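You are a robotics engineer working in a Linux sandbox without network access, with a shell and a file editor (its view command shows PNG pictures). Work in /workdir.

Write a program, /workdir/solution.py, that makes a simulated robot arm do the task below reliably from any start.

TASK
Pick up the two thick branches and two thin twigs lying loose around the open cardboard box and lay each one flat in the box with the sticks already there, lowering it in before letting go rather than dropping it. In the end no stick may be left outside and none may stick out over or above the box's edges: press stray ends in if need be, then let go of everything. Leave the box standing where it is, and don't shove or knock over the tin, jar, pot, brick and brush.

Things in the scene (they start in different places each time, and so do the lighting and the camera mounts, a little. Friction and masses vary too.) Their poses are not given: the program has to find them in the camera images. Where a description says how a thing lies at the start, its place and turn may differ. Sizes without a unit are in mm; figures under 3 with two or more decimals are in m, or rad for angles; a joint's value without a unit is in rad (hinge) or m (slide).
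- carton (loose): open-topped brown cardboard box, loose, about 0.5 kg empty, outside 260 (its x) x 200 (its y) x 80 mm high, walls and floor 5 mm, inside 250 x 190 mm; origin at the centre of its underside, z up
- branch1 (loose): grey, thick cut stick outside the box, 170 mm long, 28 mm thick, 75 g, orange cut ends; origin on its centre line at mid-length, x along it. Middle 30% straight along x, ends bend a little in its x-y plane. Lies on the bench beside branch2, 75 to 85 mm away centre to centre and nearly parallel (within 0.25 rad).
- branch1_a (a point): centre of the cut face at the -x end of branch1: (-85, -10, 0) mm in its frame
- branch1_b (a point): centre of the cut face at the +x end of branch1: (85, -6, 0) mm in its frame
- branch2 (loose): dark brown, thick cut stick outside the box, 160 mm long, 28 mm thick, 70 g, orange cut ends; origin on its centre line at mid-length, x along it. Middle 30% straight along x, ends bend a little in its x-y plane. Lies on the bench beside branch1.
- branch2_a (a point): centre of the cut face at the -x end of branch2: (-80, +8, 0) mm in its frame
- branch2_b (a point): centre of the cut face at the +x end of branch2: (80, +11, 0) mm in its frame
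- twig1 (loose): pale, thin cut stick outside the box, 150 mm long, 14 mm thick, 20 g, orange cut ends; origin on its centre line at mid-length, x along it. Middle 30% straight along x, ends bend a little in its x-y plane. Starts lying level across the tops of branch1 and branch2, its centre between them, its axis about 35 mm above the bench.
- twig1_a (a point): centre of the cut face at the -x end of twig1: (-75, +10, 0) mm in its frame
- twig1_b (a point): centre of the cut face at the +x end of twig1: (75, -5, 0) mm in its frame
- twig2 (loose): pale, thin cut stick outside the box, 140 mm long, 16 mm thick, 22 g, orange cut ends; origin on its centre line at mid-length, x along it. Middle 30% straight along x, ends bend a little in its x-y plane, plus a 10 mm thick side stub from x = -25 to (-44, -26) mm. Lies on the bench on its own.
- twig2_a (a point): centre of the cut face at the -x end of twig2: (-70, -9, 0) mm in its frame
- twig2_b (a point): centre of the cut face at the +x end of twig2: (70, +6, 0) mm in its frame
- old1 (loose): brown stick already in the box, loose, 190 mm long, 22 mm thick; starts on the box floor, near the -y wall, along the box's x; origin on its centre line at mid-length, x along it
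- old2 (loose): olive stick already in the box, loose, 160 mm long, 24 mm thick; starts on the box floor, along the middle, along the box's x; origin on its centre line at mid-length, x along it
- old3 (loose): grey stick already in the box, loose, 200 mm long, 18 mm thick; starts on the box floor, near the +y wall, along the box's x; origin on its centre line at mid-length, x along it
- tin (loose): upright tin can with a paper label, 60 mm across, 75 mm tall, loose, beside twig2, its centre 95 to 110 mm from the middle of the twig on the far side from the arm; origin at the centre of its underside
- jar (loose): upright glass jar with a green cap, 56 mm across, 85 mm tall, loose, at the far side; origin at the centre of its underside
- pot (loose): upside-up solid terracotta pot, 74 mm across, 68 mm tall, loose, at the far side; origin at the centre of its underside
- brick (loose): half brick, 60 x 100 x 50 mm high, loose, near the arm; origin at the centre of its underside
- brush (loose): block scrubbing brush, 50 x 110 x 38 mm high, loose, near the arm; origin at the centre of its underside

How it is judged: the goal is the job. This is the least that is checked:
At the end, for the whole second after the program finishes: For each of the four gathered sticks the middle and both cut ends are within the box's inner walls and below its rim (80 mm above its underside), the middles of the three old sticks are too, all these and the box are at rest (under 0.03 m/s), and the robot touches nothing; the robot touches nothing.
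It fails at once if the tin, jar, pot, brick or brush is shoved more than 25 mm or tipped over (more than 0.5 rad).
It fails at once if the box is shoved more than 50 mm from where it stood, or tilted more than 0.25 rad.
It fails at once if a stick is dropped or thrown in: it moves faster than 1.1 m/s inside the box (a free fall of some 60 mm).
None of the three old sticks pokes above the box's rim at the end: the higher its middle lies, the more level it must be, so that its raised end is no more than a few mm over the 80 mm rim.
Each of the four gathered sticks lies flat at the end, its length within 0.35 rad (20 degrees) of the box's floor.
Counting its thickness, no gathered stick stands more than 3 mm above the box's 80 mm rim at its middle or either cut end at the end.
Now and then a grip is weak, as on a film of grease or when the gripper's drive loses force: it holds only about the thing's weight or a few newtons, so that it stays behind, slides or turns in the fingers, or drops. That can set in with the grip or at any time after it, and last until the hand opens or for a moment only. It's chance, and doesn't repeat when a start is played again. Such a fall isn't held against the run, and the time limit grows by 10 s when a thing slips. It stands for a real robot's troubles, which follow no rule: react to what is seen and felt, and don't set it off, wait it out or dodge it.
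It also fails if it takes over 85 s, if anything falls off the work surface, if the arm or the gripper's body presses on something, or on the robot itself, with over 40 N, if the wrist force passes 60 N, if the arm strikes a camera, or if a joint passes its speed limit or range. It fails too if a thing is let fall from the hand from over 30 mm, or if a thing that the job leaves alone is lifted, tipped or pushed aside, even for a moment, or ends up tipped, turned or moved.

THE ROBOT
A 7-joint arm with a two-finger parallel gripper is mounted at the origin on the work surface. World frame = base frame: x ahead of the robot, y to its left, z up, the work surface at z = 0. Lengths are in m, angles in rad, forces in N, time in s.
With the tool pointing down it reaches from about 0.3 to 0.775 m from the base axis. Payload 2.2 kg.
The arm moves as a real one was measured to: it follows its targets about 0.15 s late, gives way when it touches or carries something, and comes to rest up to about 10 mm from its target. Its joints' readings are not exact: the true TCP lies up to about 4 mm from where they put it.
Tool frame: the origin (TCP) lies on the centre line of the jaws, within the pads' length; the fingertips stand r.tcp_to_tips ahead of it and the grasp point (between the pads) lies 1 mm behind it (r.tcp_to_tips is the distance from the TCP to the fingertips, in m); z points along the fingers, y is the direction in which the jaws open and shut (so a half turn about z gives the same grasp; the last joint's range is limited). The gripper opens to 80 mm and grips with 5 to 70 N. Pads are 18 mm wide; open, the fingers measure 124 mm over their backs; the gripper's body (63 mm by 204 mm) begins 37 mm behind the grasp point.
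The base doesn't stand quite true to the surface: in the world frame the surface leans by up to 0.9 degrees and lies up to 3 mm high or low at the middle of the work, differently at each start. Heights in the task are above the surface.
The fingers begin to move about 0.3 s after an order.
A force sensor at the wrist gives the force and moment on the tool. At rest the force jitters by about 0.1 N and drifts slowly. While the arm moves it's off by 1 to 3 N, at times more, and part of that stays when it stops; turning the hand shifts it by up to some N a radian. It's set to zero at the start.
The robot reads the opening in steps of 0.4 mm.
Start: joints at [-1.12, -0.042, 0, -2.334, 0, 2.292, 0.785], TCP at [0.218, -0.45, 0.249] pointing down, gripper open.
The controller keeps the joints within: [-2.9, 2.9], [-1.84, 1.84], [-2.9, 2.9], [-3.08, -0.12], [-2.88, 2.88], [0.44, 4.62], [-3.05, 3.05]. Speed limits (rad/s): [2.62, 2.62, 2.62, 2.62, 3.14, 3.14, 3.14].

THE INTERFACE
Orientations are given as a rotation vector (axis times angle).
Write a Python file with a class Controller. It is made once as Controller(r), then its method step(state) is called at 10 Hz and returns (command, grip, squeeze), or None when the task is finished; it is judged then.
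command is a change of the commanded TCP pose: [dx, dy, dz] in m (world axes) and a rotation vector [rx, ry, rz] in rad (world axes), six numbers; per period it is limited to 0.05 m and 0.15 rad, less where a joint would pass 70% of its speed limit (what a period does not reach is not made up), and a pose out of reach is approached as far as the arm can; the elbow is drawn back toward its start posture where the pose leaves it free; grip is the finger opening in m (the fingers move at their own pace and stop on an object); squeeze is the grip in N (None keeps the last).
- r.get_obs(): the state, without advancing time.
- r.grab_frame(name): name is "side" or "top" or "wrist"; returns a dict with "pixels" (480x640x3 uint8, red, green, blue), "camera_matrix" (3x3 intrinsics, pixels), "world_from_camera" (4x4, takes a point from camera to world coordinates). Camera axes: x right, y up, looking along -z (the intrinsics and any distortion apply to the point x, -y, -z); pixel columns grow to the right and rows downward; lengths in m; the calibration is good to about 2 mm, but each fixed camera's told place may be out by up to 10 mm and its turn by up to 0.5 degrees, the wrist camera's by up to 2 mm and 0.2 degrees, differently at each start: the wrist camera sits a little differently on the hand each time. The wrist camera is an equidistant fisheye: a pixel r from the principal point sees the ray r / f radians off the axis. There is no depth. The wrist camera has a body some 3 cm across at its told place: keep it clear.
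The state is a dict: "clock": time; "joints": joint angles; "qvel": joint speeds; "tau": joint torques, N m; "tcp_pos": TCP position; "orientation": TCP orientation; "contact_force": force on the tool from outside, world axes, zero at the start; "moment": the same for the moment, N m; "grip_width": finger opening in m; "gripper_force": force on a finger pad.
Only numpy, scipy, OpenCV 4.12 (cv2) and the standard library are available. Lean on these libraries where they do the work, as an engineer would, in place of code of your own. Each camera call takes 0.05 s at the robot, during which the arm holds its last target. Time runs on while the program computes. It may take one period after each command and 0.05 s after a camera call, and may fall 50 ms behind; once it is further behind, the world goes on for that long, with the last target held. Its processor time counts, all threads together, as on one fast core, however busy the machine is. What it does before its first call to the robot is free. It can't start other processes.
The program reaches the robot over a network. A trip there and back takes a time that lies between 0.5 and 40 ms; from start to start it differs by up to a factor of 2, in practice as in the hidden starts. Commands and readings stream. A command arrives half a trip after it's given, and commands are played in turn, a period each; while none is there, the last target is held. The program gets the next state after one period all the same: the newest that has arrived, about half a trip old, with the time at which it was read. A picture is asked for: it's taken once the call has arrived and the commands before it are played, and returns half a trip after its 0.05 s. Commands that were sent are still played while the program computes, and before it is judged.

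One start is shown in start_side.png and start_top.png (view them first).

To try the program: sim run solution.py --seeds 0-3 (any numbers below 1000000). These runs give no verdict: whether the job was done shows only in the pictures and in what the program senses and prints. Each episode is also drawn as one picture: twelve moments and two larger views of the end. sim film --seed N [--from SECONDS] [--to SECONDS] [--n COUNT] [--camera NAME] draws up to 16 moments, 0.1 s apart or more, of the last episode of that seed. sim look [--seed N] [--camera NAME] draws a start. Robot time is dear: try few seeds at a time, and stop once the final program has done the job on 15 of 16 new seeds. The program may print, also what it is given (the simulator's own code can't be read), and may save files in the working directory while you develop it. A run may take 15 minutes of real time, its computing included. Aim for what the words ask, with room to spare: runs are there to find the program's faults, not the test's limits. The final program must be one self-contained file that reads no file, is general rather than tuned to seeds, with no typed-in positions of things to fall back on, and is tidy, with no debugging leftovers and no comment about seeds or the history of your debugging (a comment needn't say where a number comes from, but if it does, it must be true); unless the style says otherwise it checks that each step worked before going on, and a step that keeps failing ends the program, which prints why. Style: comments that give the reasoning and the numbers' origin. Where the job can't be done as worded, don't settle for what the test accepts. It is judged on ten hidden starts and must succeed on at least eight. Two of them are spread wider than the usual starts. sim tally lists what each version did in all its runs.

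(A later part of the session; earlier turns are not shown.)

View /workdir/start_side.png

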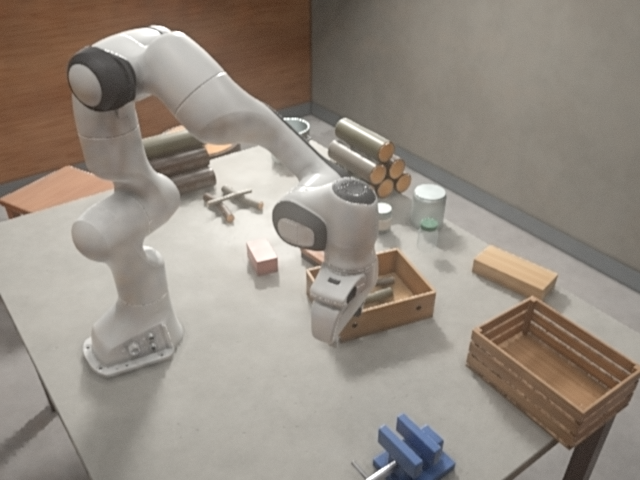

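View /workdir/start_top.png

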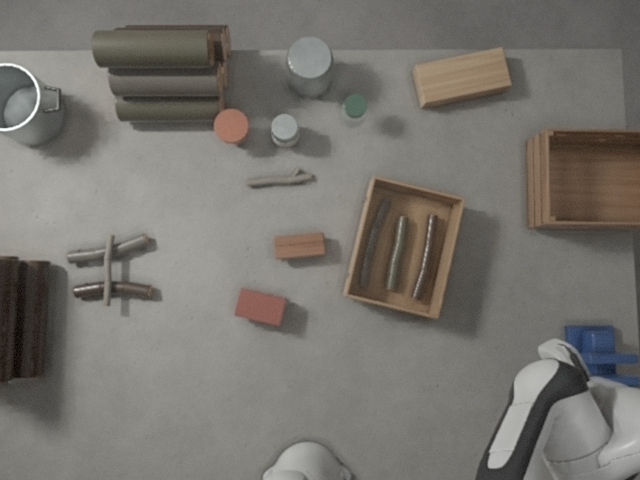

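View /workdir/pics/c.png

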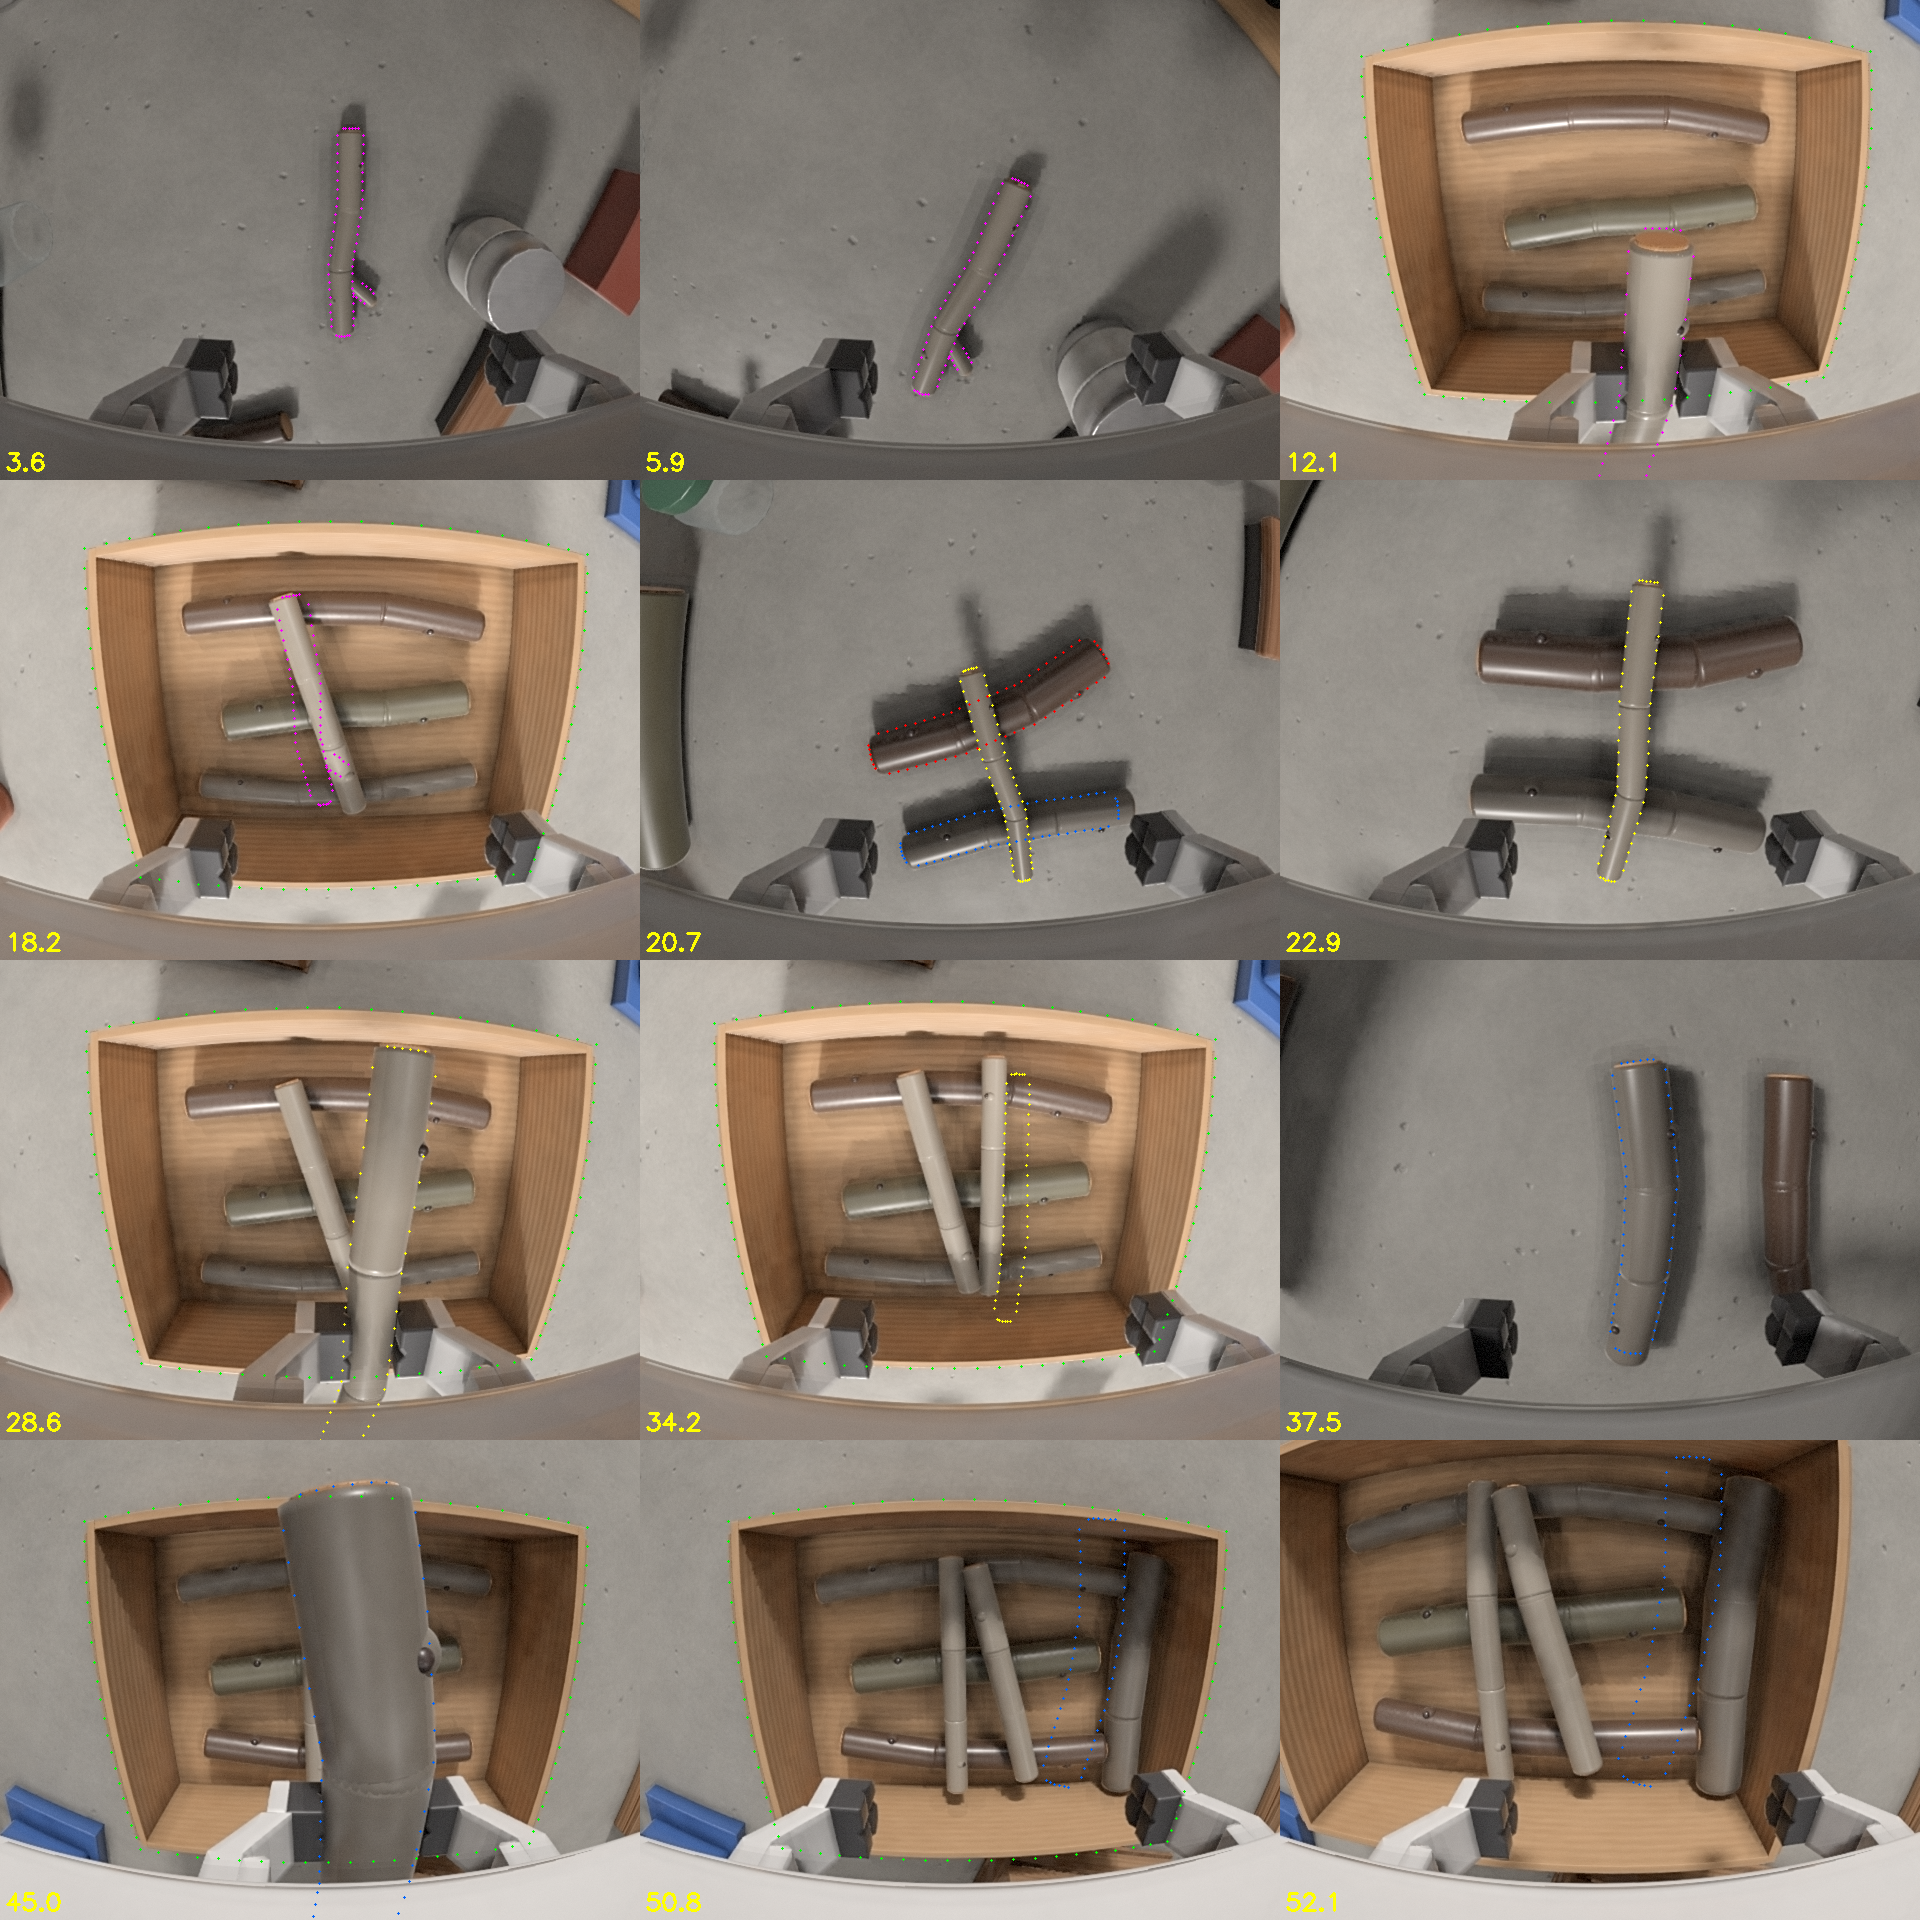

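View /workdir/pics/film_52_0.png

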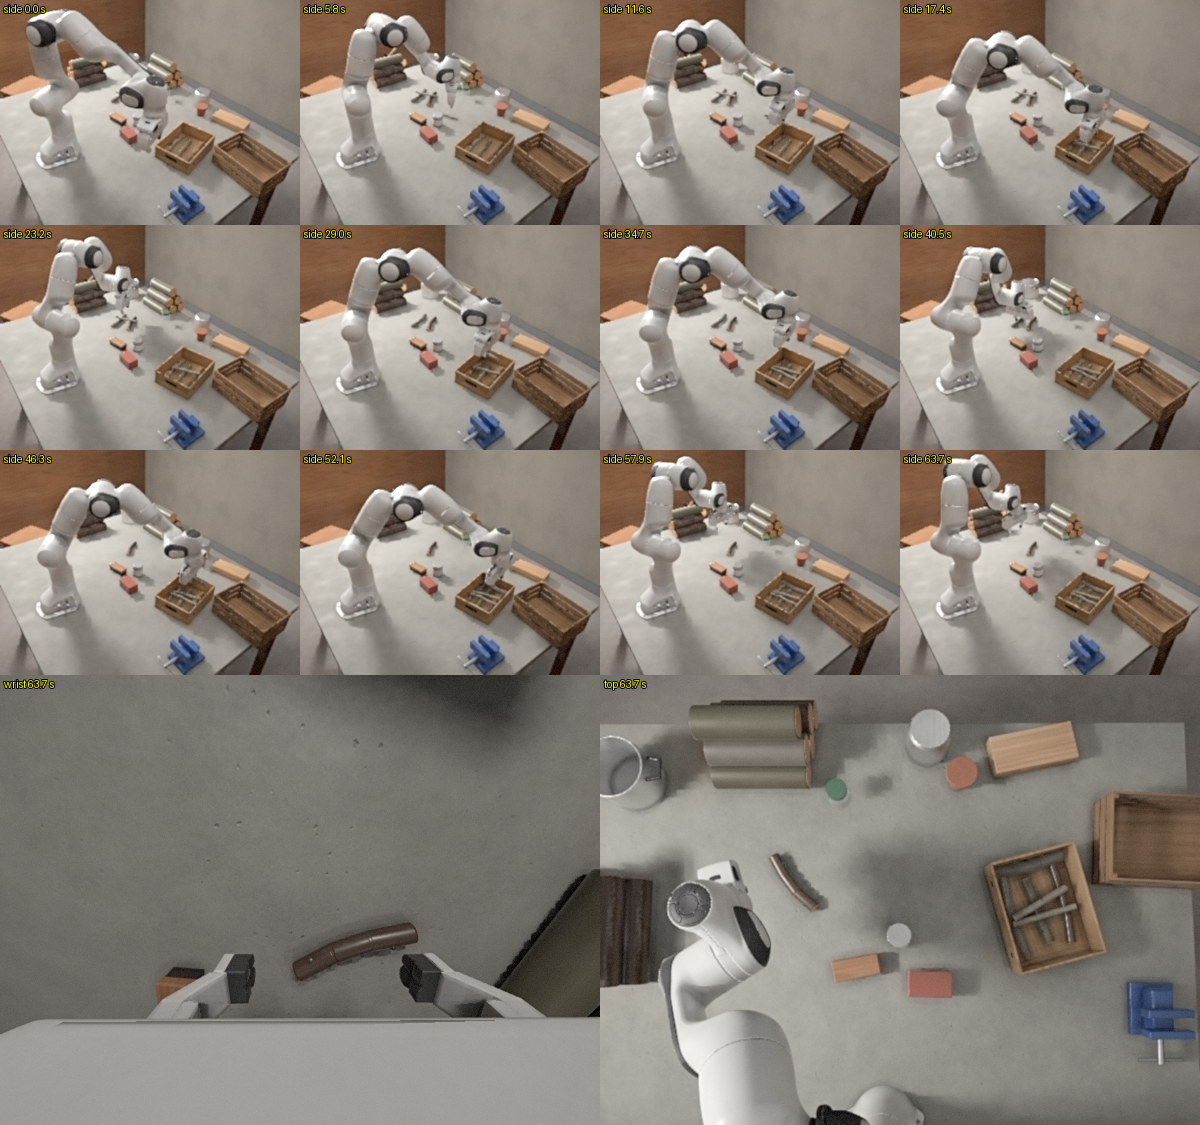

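```bash
cd /workdir; cat > dev/c2.py <<'E'
from lib import *
ims=[]
def cm(a): return cv2.applyColorMap(np.clip(a*255,0,255).astype(np.uint8),cv2.COLORMAP_TURBO)
fr=[]
for k,ts in (('63240',(34.2,50.8,37.5)),('86077',(36.7,))):
    R=load(k)
    for t in ts: fr.append(min(R['frames'],key=lambda f:abs(f[2]-t))[0])
fr.append(pickle.load(open('data/p1_508.pkl','rb'))['shots'][4][1])
for f in fr:
    p=cv2.GaussianBlur(f['pixels'].astype(np.float32),(0,0),0.8)+4
    ims+=[f['pixels'][...,::-1],cm(np.log(p[...,0]/p[...,2])/0.7),cm(np.log(p[...,1]/p[...,2])/0.4)]
mosaic(ims,f=0.8)
E
python3 dev/c2.py
cat > dev/trim.py <<'E'
from lib import *
for k in sys.argv[1:]:
    L=load(k)['log']; P=np.array([l[1] for l in L]); T=np.array([l[0]['clock'] for l in L])
    M=np.array([l[0]['tcp_pos'] for l in L]); TR=np.array([l[2] for l in L])
    for i in range(6,len(L)-8):
        if P[i+1,2]>P[i,2]+0.002 and P[i,2]<0.06 and abs(P[i,2]-P[i-1,2])<1e-4:
            u=unit(P[i,:2]); w=np.array([-u[1],u[0]])
            print(k,'t%.1f r%.2f'%(T[i],np.hypot(*P[i,:2])),'trim rad %.1f tan %.1f'%(TR[i,:2]@u*1e3,TR[i,:2]@w*1e3),'z err %.1f'%((M[i,2]-P[i,2])*1e3),'| rise',np.round((M[i+2:i+8,2]-M[i,2])*1e3),'rad err',np.round((M[i+2:i+8,:2]-P[i,:2])@u*1e3),'tan',np.round((M[i+2:i+8,:2]-P[i,:2])@w*1e3))
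E
python3 dev/trim.py 63240 86077; python3 dev/trace.py 63240 38.5 41.5;  python3 dev/trace.py 63240 46.5 49
```

View /workdir/pics/c.png

```text
63240 t9.8 r0.53 trim rad 7.1 tan 0.9 z err 2.7 | rise [ 0.  1.  5. 19. 41. 66.] rad err [ 1.  2.  6. 12. 17. 16.] tan [-0. -0. -1. -1. -2. -2.]
63240 t16.3 r0.65 trim rad 8.3 tan -0.7 z err 3.0 | rise [ 0.  1.  5. 16. 33. 50.] rad err [ 1.  2.  6. 11. 15. 15.] tan [-0. -0. -0. -0. -0.  0.]
63240 t25.6 r0.59 trim rad 8.7 tan 2.3 z err 2.6 | rise [ 0.  1.  6. 18. 39. 60.] rad err [ 1.  2.  6. 12. 15. 14.] tan [ 0.  0.  0. -0. -1. -1.]
63240 t32.4 r0.60 trim rad 5.9 tan -0.3 z err 5.5 | rise [ 0.  0.  3. 12. 29. 47.] rad err [ 4.  4.  5.  9. 12. 11.] tan [-3. -2. -0.  2.  3.  3.]
63240 t40.7 r0.59 trim rad 8.4 tan 2.3 z err 7.4 | rise [-0.  0.  1.  1.  1.  1.] rad err [1. 2. 3. 4. 4. 4.] tan [0. 0. 0. 0. 0. 0.]
63240 t41.7 r0.59 trim rad 8.4 tan 2.3 z err 0.4 | rise [ 0.  1.  7. 22. 44. 68.] rad err [ 4.  4.  8. 13. 16. 14.] tan [ 0.  0.  0. -0. -1. -1.]
63240 t48.8 r0.66 trim rad 8.0 tan 0.7 z err 4.1 | rise [ 0.  1.  6. 20. 41. 57.] rad err [ 2.  3.  7. 12. 16. 14.] tan [ 1.  1.  0. -1. -0.  0.]
86077 t8.1 r0.53 trim rad 7.3 tan 1.2 z err 3.1 | rise [ 0.  1.  5. 18. 39. 61.] rad err [ 1.  2.  6. 12. 15. 15.] tan [1. 1. 1. 1. 1. 2.]
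86077 t17.4 r0.52 trim rad 6.9 tan 2.1 z err 4.0 | rise [ 0.  1.  3. 12. 29. 47.] rad err [ 2.  3.  4.  9. 12. 12.] tan [ 2.  1. -1. -2. -3. -3.]
86077 t28.0 r0.57 trim rad 6.9 tan 1.1 z err 3.3 | rise [ 0.  1.  5. 16. 35. 57.] rad err [ 1.  2.  6. 12. 16. 16.] tan [0. 0. 0. 0. 1. 1.]
86077 t34.7 r0.54 trim rad 6.2 tan 2.1 z err -0.5 | rise [-0.  0.  4. 16. 32. 45.] rad err [ 5.  5.  7.  9. 10.  8.] tan [-0. -0. -0. -1. -1. -1.]
38.56 [0.51  0.29  0.105 0.438 0.    0.   ] err [ 1.7  2.2 -2.9] trim [0.3 3.1 1.2] F [-2.7 -1.8  0.2] op 0.048 w 0.0480 gf 0.0
38.66 [0.51  0.29  0.105 0.438 0.    0.   ] err [ 2.   1.7 -3.2] trim [-0.2  2.7  2.1] F [-2.9 -1.5  0.2] op 0.048 w 0.0480 gf 0.0
38.76 [0.51  0.29  0.105 0.438 0.    0.   ] err [ 2.1  1.3 -3.3] trim [-0.8  2.3  2.9] F [-2.3 -1.8  0.2] op 0.048 w 0.0480 gf 0.0
38.86 [0.51  0.29  0.105 0.438 0.    0.   ] err [ 1.9  1.1 -2.8] trim [-1.2  2.1  3.6] F [-2.9 -1.6  0.3] op 0.048 w 0.0480 gf 0.0
38.96 [0.51  0.29  0.105 0.438 0.    0.   ] err [ 1.5  0.9 -1.9] trim [-1.6  1.9  4. ] F [-2.1 -1.3  0.3] op 0.048 w 0.0480 gf 0.0
39.06 [0.51  0.29  0.101 0.438 0.    0.   ] err [1.  0.6 3.2] trim [-1.9  1.7  3.6] F [-2.6 -1.5  0.1] op 0.048 w 0.0480 gf 0.0
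39.16 [0.51  0.29  0.093 0.438 0.    0.   ] err [ 0.5  0.3 11.9] trim [-2.   1.6  3.3] F [-2.9 -1.5  0.3] op 0.048 w 0.0480 gf 0.0
39.26 [0.51  0.29  0.081 0.438 0.    0.   ] err [-0.6 -0.3 23. ] trim [-1.8  1.7  3. ] F [-2.7 -1.5  0. ] op 0.048 w 0.0480 gf 0.0
39.36 [0.51  0.29  0.069 0.438 0.    0.   ] err [-2.9 -1.9 31.9] trim [-1.1  2.2  2.7] F [-3.1 -1.3  0.9] op 0.048 w 0.0480 gf 0.0
39.46 [0.51  0.29  0.057 0.438 0.    0.   ] err [-5.4 -3.4 37.2] trim [0.2 3.  2.4] F [-3.9 -1.1  1.7] op 0.048 w 0.0480 gf 0.0
39.56 [0.51  0.29  0.045 0.438 0.    0.   ] err [-6.8 -4.  37.8] trim [1.9 4.  2.2] F [-2.2 -1.7  0.3] op 0.048 w 0.0480 gf 0.0
39.66 [0.51  0.29  0.034 0.438 0.    0.   ] err [-7.7 -4.3 35.2] trim [3.9 5.1 1.9] F [-2.6 -1.6  0.2] op 0.048 w 0.0480 gf 0.0
39.76 [0.51  0.29  0.027 0.438 0.    0.   ] err [-7.5 -4.2 28.6] trim [5.7 6.2 1.7] F [-3.5 -3.1 -0.3] op 0.048 w 0.0480 gf 0.0
39.86 [0.51  0.29  0.023 0.438 0.    0.   ] err [-5.6 -3.2 21.2] trim [7.1 7.  1.6] F [-2.7 -2.  -0.3] op 0.048 w 0.0480 gf 0.0
39.96 [0.51  0.29  0.021 0.438 0.    0.   ] err [-3.2 -1.8 14.4] trim [7.9 7.4 1.4] F [-3.3 -1.4 -0.4] op 0.048 w 0.0480 gf 0.0
40.06 [0.51  0.29  0.018 0.438 0.    0.   ] err [-0.7 -0.4 10.8] trim [8.1 7.5 1.3] F [-2.9 -1.1 -0.5] op 0.048 w 0.0480 gf 0.0
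40.16 [0.51  0.29  0.016 0.438 0.    0.   ] err [ 1.2  0.8 10.1] trim [7.8 7.3 1.1] F [-2.9 -1.7 -0.1] op 0.048 w 0.0480 gf 0.0
40.26 [0.51  0.29  0.013 0.438 0.    0.   ] err [ 2.2  1.4 10.7] trim [7.3 7.  1. ] F [-2.9 -1.4  0.5] op 0.048 w 0.0480 gf 0.0
40.36 [0.51  0.29  0.011 0.438 0.    0.   ] err [ 2.1  1.4 11.3] trim [6.8 6.6 0.9] F [-2.5 -1.6  0.2] op 0.048 w 0.0480 gf 0.0
40.46 [0.51  0.29  0.008 0.438 0.    0.   ] err [ 1.5  1.1 11.4] trim [6.4 6.3 0.8] F [-2.3 -1.1  0.2] op 0.048 w 0.0480 gf 0.0
40.56 [0.51  0.29  0.008 0.438 0.    0.   ] err [0.9 0.7 8.7] trim [6.2 6.2 0.8] F [-2.3 -1.8  0.2] op 0.048 w 0.0480 gf 0.0
40.66 [0.51  0.29  0.008 0.438 0.    0.   ] err [1.  0.8 7.4] trim [6.2 6.2 0.8] F [-1.8 -1.7  0.9] op 0.048 w 0.0480 gf 0.0
40.76 [0.51  0.29  0.016 0.438 0.    0.   ] err [ 1.   0.8 -1. ] trim [6.2 6.2 0.8] F [-4.5 -2.9  7.3] op 0.048 w 0.0480 gf 3.8
40.86 [0.51  0.29  0.016 0.438 0.    0.   ] err [ 1.1  0.8 -1. ] trim [6.2 6.2 0.8] F [-5.3 -3.3  6.1] op 0.048 w 0.0480 gf 2.8
40.96 [0.51  0.29  0.016 0.438 0.    0.   ] err [ 1.4  1.  -0.7] trim [6.2 6.2 0.8] F [-2.7 -2.1 -0.3] op 0.048 w 0.0480 gf 0.0
41.06 [0.51  0.29  0.016 0.438 0.    0.   ] err [2.7 1.6 0.1] trim [6.2 6.2 0.8] F [-2.8 -1.9 -0. ] op 0.000 w 0.0480 gf 0.0
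41.16 [0.51  0.29  0.016 0.438 0.    0.   ] err [3.2 1.9 0.5] trim [6.2 6.2 0.8] F [-2.4 -2.   0.4] op 0.000 w 0.0480 gf 0.0
41.26 [0.51  0.29  0.016 0.438 0.    0.   ] err [3.1 2.  0.4] trim [6.2 6.2 0.8] F [-2.5 -1.6  0.2] op 0.000 w 0.0480 gf 0.0
41.36 [0.51  0.29  0.016 0.438 0.    0.   ] err [3.1 2.  0.4] trim [6.2 6.2 0.8] F [-2.9 -1.6 -0.1] op 0.000 w 0.0480 gf 0.0
41.46 [0.51  0.29  0.016 0.438 0.    0.   ] err [3.1 1.9 0.4] trim [6.2 6.2 0.8] F [-2.6 -1.8 -0.3] op 0.000 w 0.0420 gf 0.0
46.56 [ 0.551 -0.355  0.111  1.82   0.006 -0.18 ] err [-0.2  0.4  5.4] trim [ 6.1 -2.6 -1. ] F [-1.  -4.4 -0.8] op 0.000 w 0.0272 gf 30.0
46.66 [ 0.551 -0.355  0.103  1.82   0.006 -0.18 ] err [-0.2  0.3 12.5] trim [ 6.1 -2.6 -0.9] F [-1.2 -4.  -0.5] op 0.000 w 0.0272 gf 30.0
46.76 [ 0.551 -0.355  0.091  1.82   0.006 -0.18 ] err [-0.2  0.3 22.8] trim [ 6.2 -2.7 -0.8] F [-2.  -3.7  0.1] op 0.000 w 0.0272 gf 30.0
46.86 [ 0.551 -0.355  0.079  1.82   0.006 -0.18 ] err [-0.5  0.5 29.8] trim [ 6.3 -2.8 -0.7] F [-0.7 -3.4 -0.1] op 0.000 w 0.0272 gf 30.0
46.96 [ 0.551 -0.355  0.068  1.82   0.006 -0.18 ] err [-1.3  1.1 31.2] trim [ 6.6 -3.1 -0.7] F [-1.1 -3.1 -0.9] op 0.000 w 0.0272 gf 30.0
47.06 [ 0.551 -0.355  0.061  1.82   0.006 -0.18 ] err [-2.3  1.7 24.7] trim [ 7.2 -3.5 -0.6] F [-1.9 -4.8 -0.6] op 0.000 w 0.0272 gf 30.0
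47.16 [ 0.551 -0.355  0.057  1.82   0.006 -0.18 ] err [-2.8  2.  15.6] trim [ 7.9 -4.  -0.5] F [-1.4 -4.7 -1. ] op 0.000 w 0.0272 gf 30.0
47.26 [ 0.551 -0.355  0.055  1.82   0.006 -0.18 ] err [-2.   1.5  8.3] trim [ 8.4 -4.4 -0.5] F [-1.  -3.9 -1.9] op 0.000 w 0.0272 gf 30.0
47.36 [ 0.551 -0.355  0.052  1.82   0.006 -0.18 ] err [-0.4  0.4  5.5] trim [ 8.5 -4.5 -0.4] F [-0.8 -4.  -1.5] op 0.000 w 0.0272 gf 30.0
47.46 [ 0.551 -0.355  0.05   1.82   0.006 -0.18 ] err [ 0.9 -0.5  6. ] trim [ 8.3 -4.4 -0.4] F [-1.3 -4.1 -0.4] op 0.000 w 0.0272 gf 30.0
47.56 [ 0.551 -0.355  0.047  1.82   0.006 -0.18 ] err [ 1.5 -0.9  7.4] trim [ 7.9 -4.1 -0.4] F [-1.1 -4.5 -1.1] op 0.000 w 0.0272 gf 30.0
47.66 [ 0.551 -0.355  0.045  1.82   0.006 -0.18 ] err [ 1.4 -0.9  8.2] trim [ 7.5 -3.9 -0.3] F [-1.5 -4.4 -1.1] op 0.000 w 0.0272 gf 30.0
47.76 [ 0.551 -0.355  0.042  1.82   0.006 -0.18 ] err [ 1.  -0.5  8.2] trim [ 7.3 -3.8 -0.3] F [-1.2 -3.9 -0.8] op 0.000 w 0.0272 gf 30.0
47.86 [ 0.551 -0.355  0.04   1.82   0.006 -0.18 ] err [ 0.6 -0.2  7.4] trim [ 7.1 -3.8 -0.3] F [-0.5 -3.9 -1. ] op 0.000 w 0.0272 gf 30.0
47.96 [ 0.551 -0.355  0.04   1.82   0.006 -0.18 ] err [0.4 0.1 4.8] trim [ 7.1 -3.8 -0.3] F [-0.8 -3.8 -0.6] op 0.000 w 0.0272 gf 30.0
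48.06 [ 0.551 -0.355  0.04   1.82   0.006 -0.18 ] err [0.4 0.1 2.8] trim [ 7.1 -3.8 -0.3] F [-1.3 -4.1  1.4] op 0.000 w 0.0272 gf 31.6
48.16 [ 0.551 -0.355  0.04   1.82   0.006 -0.18 ] err [ 0.8 -0.6  3. ] trim [ 7.1 -3.8 -0.3] F [-1.6 -4.8  0.3] op 0.000 w 0.0272 gf 30.4
48.26 [ 0.551 -0.355  0.04   1.82   0.006 -0.18 ] err [ 0.8 -0.8  3.1] trim [ 7.1 -3.8 -0.3] F [-1.6 -4.6  0.3] op 0.039 w 0.0272 gf 30.4
48.36 [ 0.551 -0.355  0.04   1.82   0.006 -0.18 ] err [ 0.8 -0.7  3. ] trim [ 7.1 -3.8 -0.3] F [-1.7 -4.6  0.5] op 0.039 w 0.0272 gf 30.3
48.46 [ 0.551 -0.355  0.04   1.82   0.006 -0.18 ] err [ 0.9 -0.7  3. ] trim [ 7.1 -3.8 -0.3] F [-2.  -4.8  0.2] op 0.039 w 0.0272 gf 30.3
48.56 [ 0.551 -0.355  0.04   1.82   0.006 -0.18 ] err [ 0.9 -0.7  3.1] trim [ 7.1 -3.8 -0.3] F [-1.7 -4.5  0.1] op 0.039 w 0.0272 gf 30.3
48.66 [ 0.551 -0.355  0.04   1.82   0.006 -0.18 ] err [ 1.5 -0.6  3.5] trim [ 7.1 -3.8 -0.3] F [-0.6 -4.8  1.4] op 0.039 w 0.0336 gf 0.7
48.76 [ 0.551 -0.355  0.04   1.82   0.006 -0.18 ] err [ 2.6 -0.2  4.1] trim [ 7.1 -3.8 -0.3] F [-0.2 -4.3  0.7] op 0.039 w 0.0386 gf 0.5
48.86 [ 0.551 -0.355  0.048  1.82   0.006 -0.18 ] err [ 2.8  0.  -3. ] trim [ 6.4 -3.8 -0.2] F [-0.4 -4.1  1.1] op 0.039 w 0.0389 gf 0.6
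48.96 [ 0.551 -0.355  0.062  1.82   0.006 -0.18 ] err [  2.8  -0.1 -17.4] trim [ 5.7 -3.7 -0.2] F [-0.6 -4.   1. ] op 0.039 w 0.0393 gf 0.5
```

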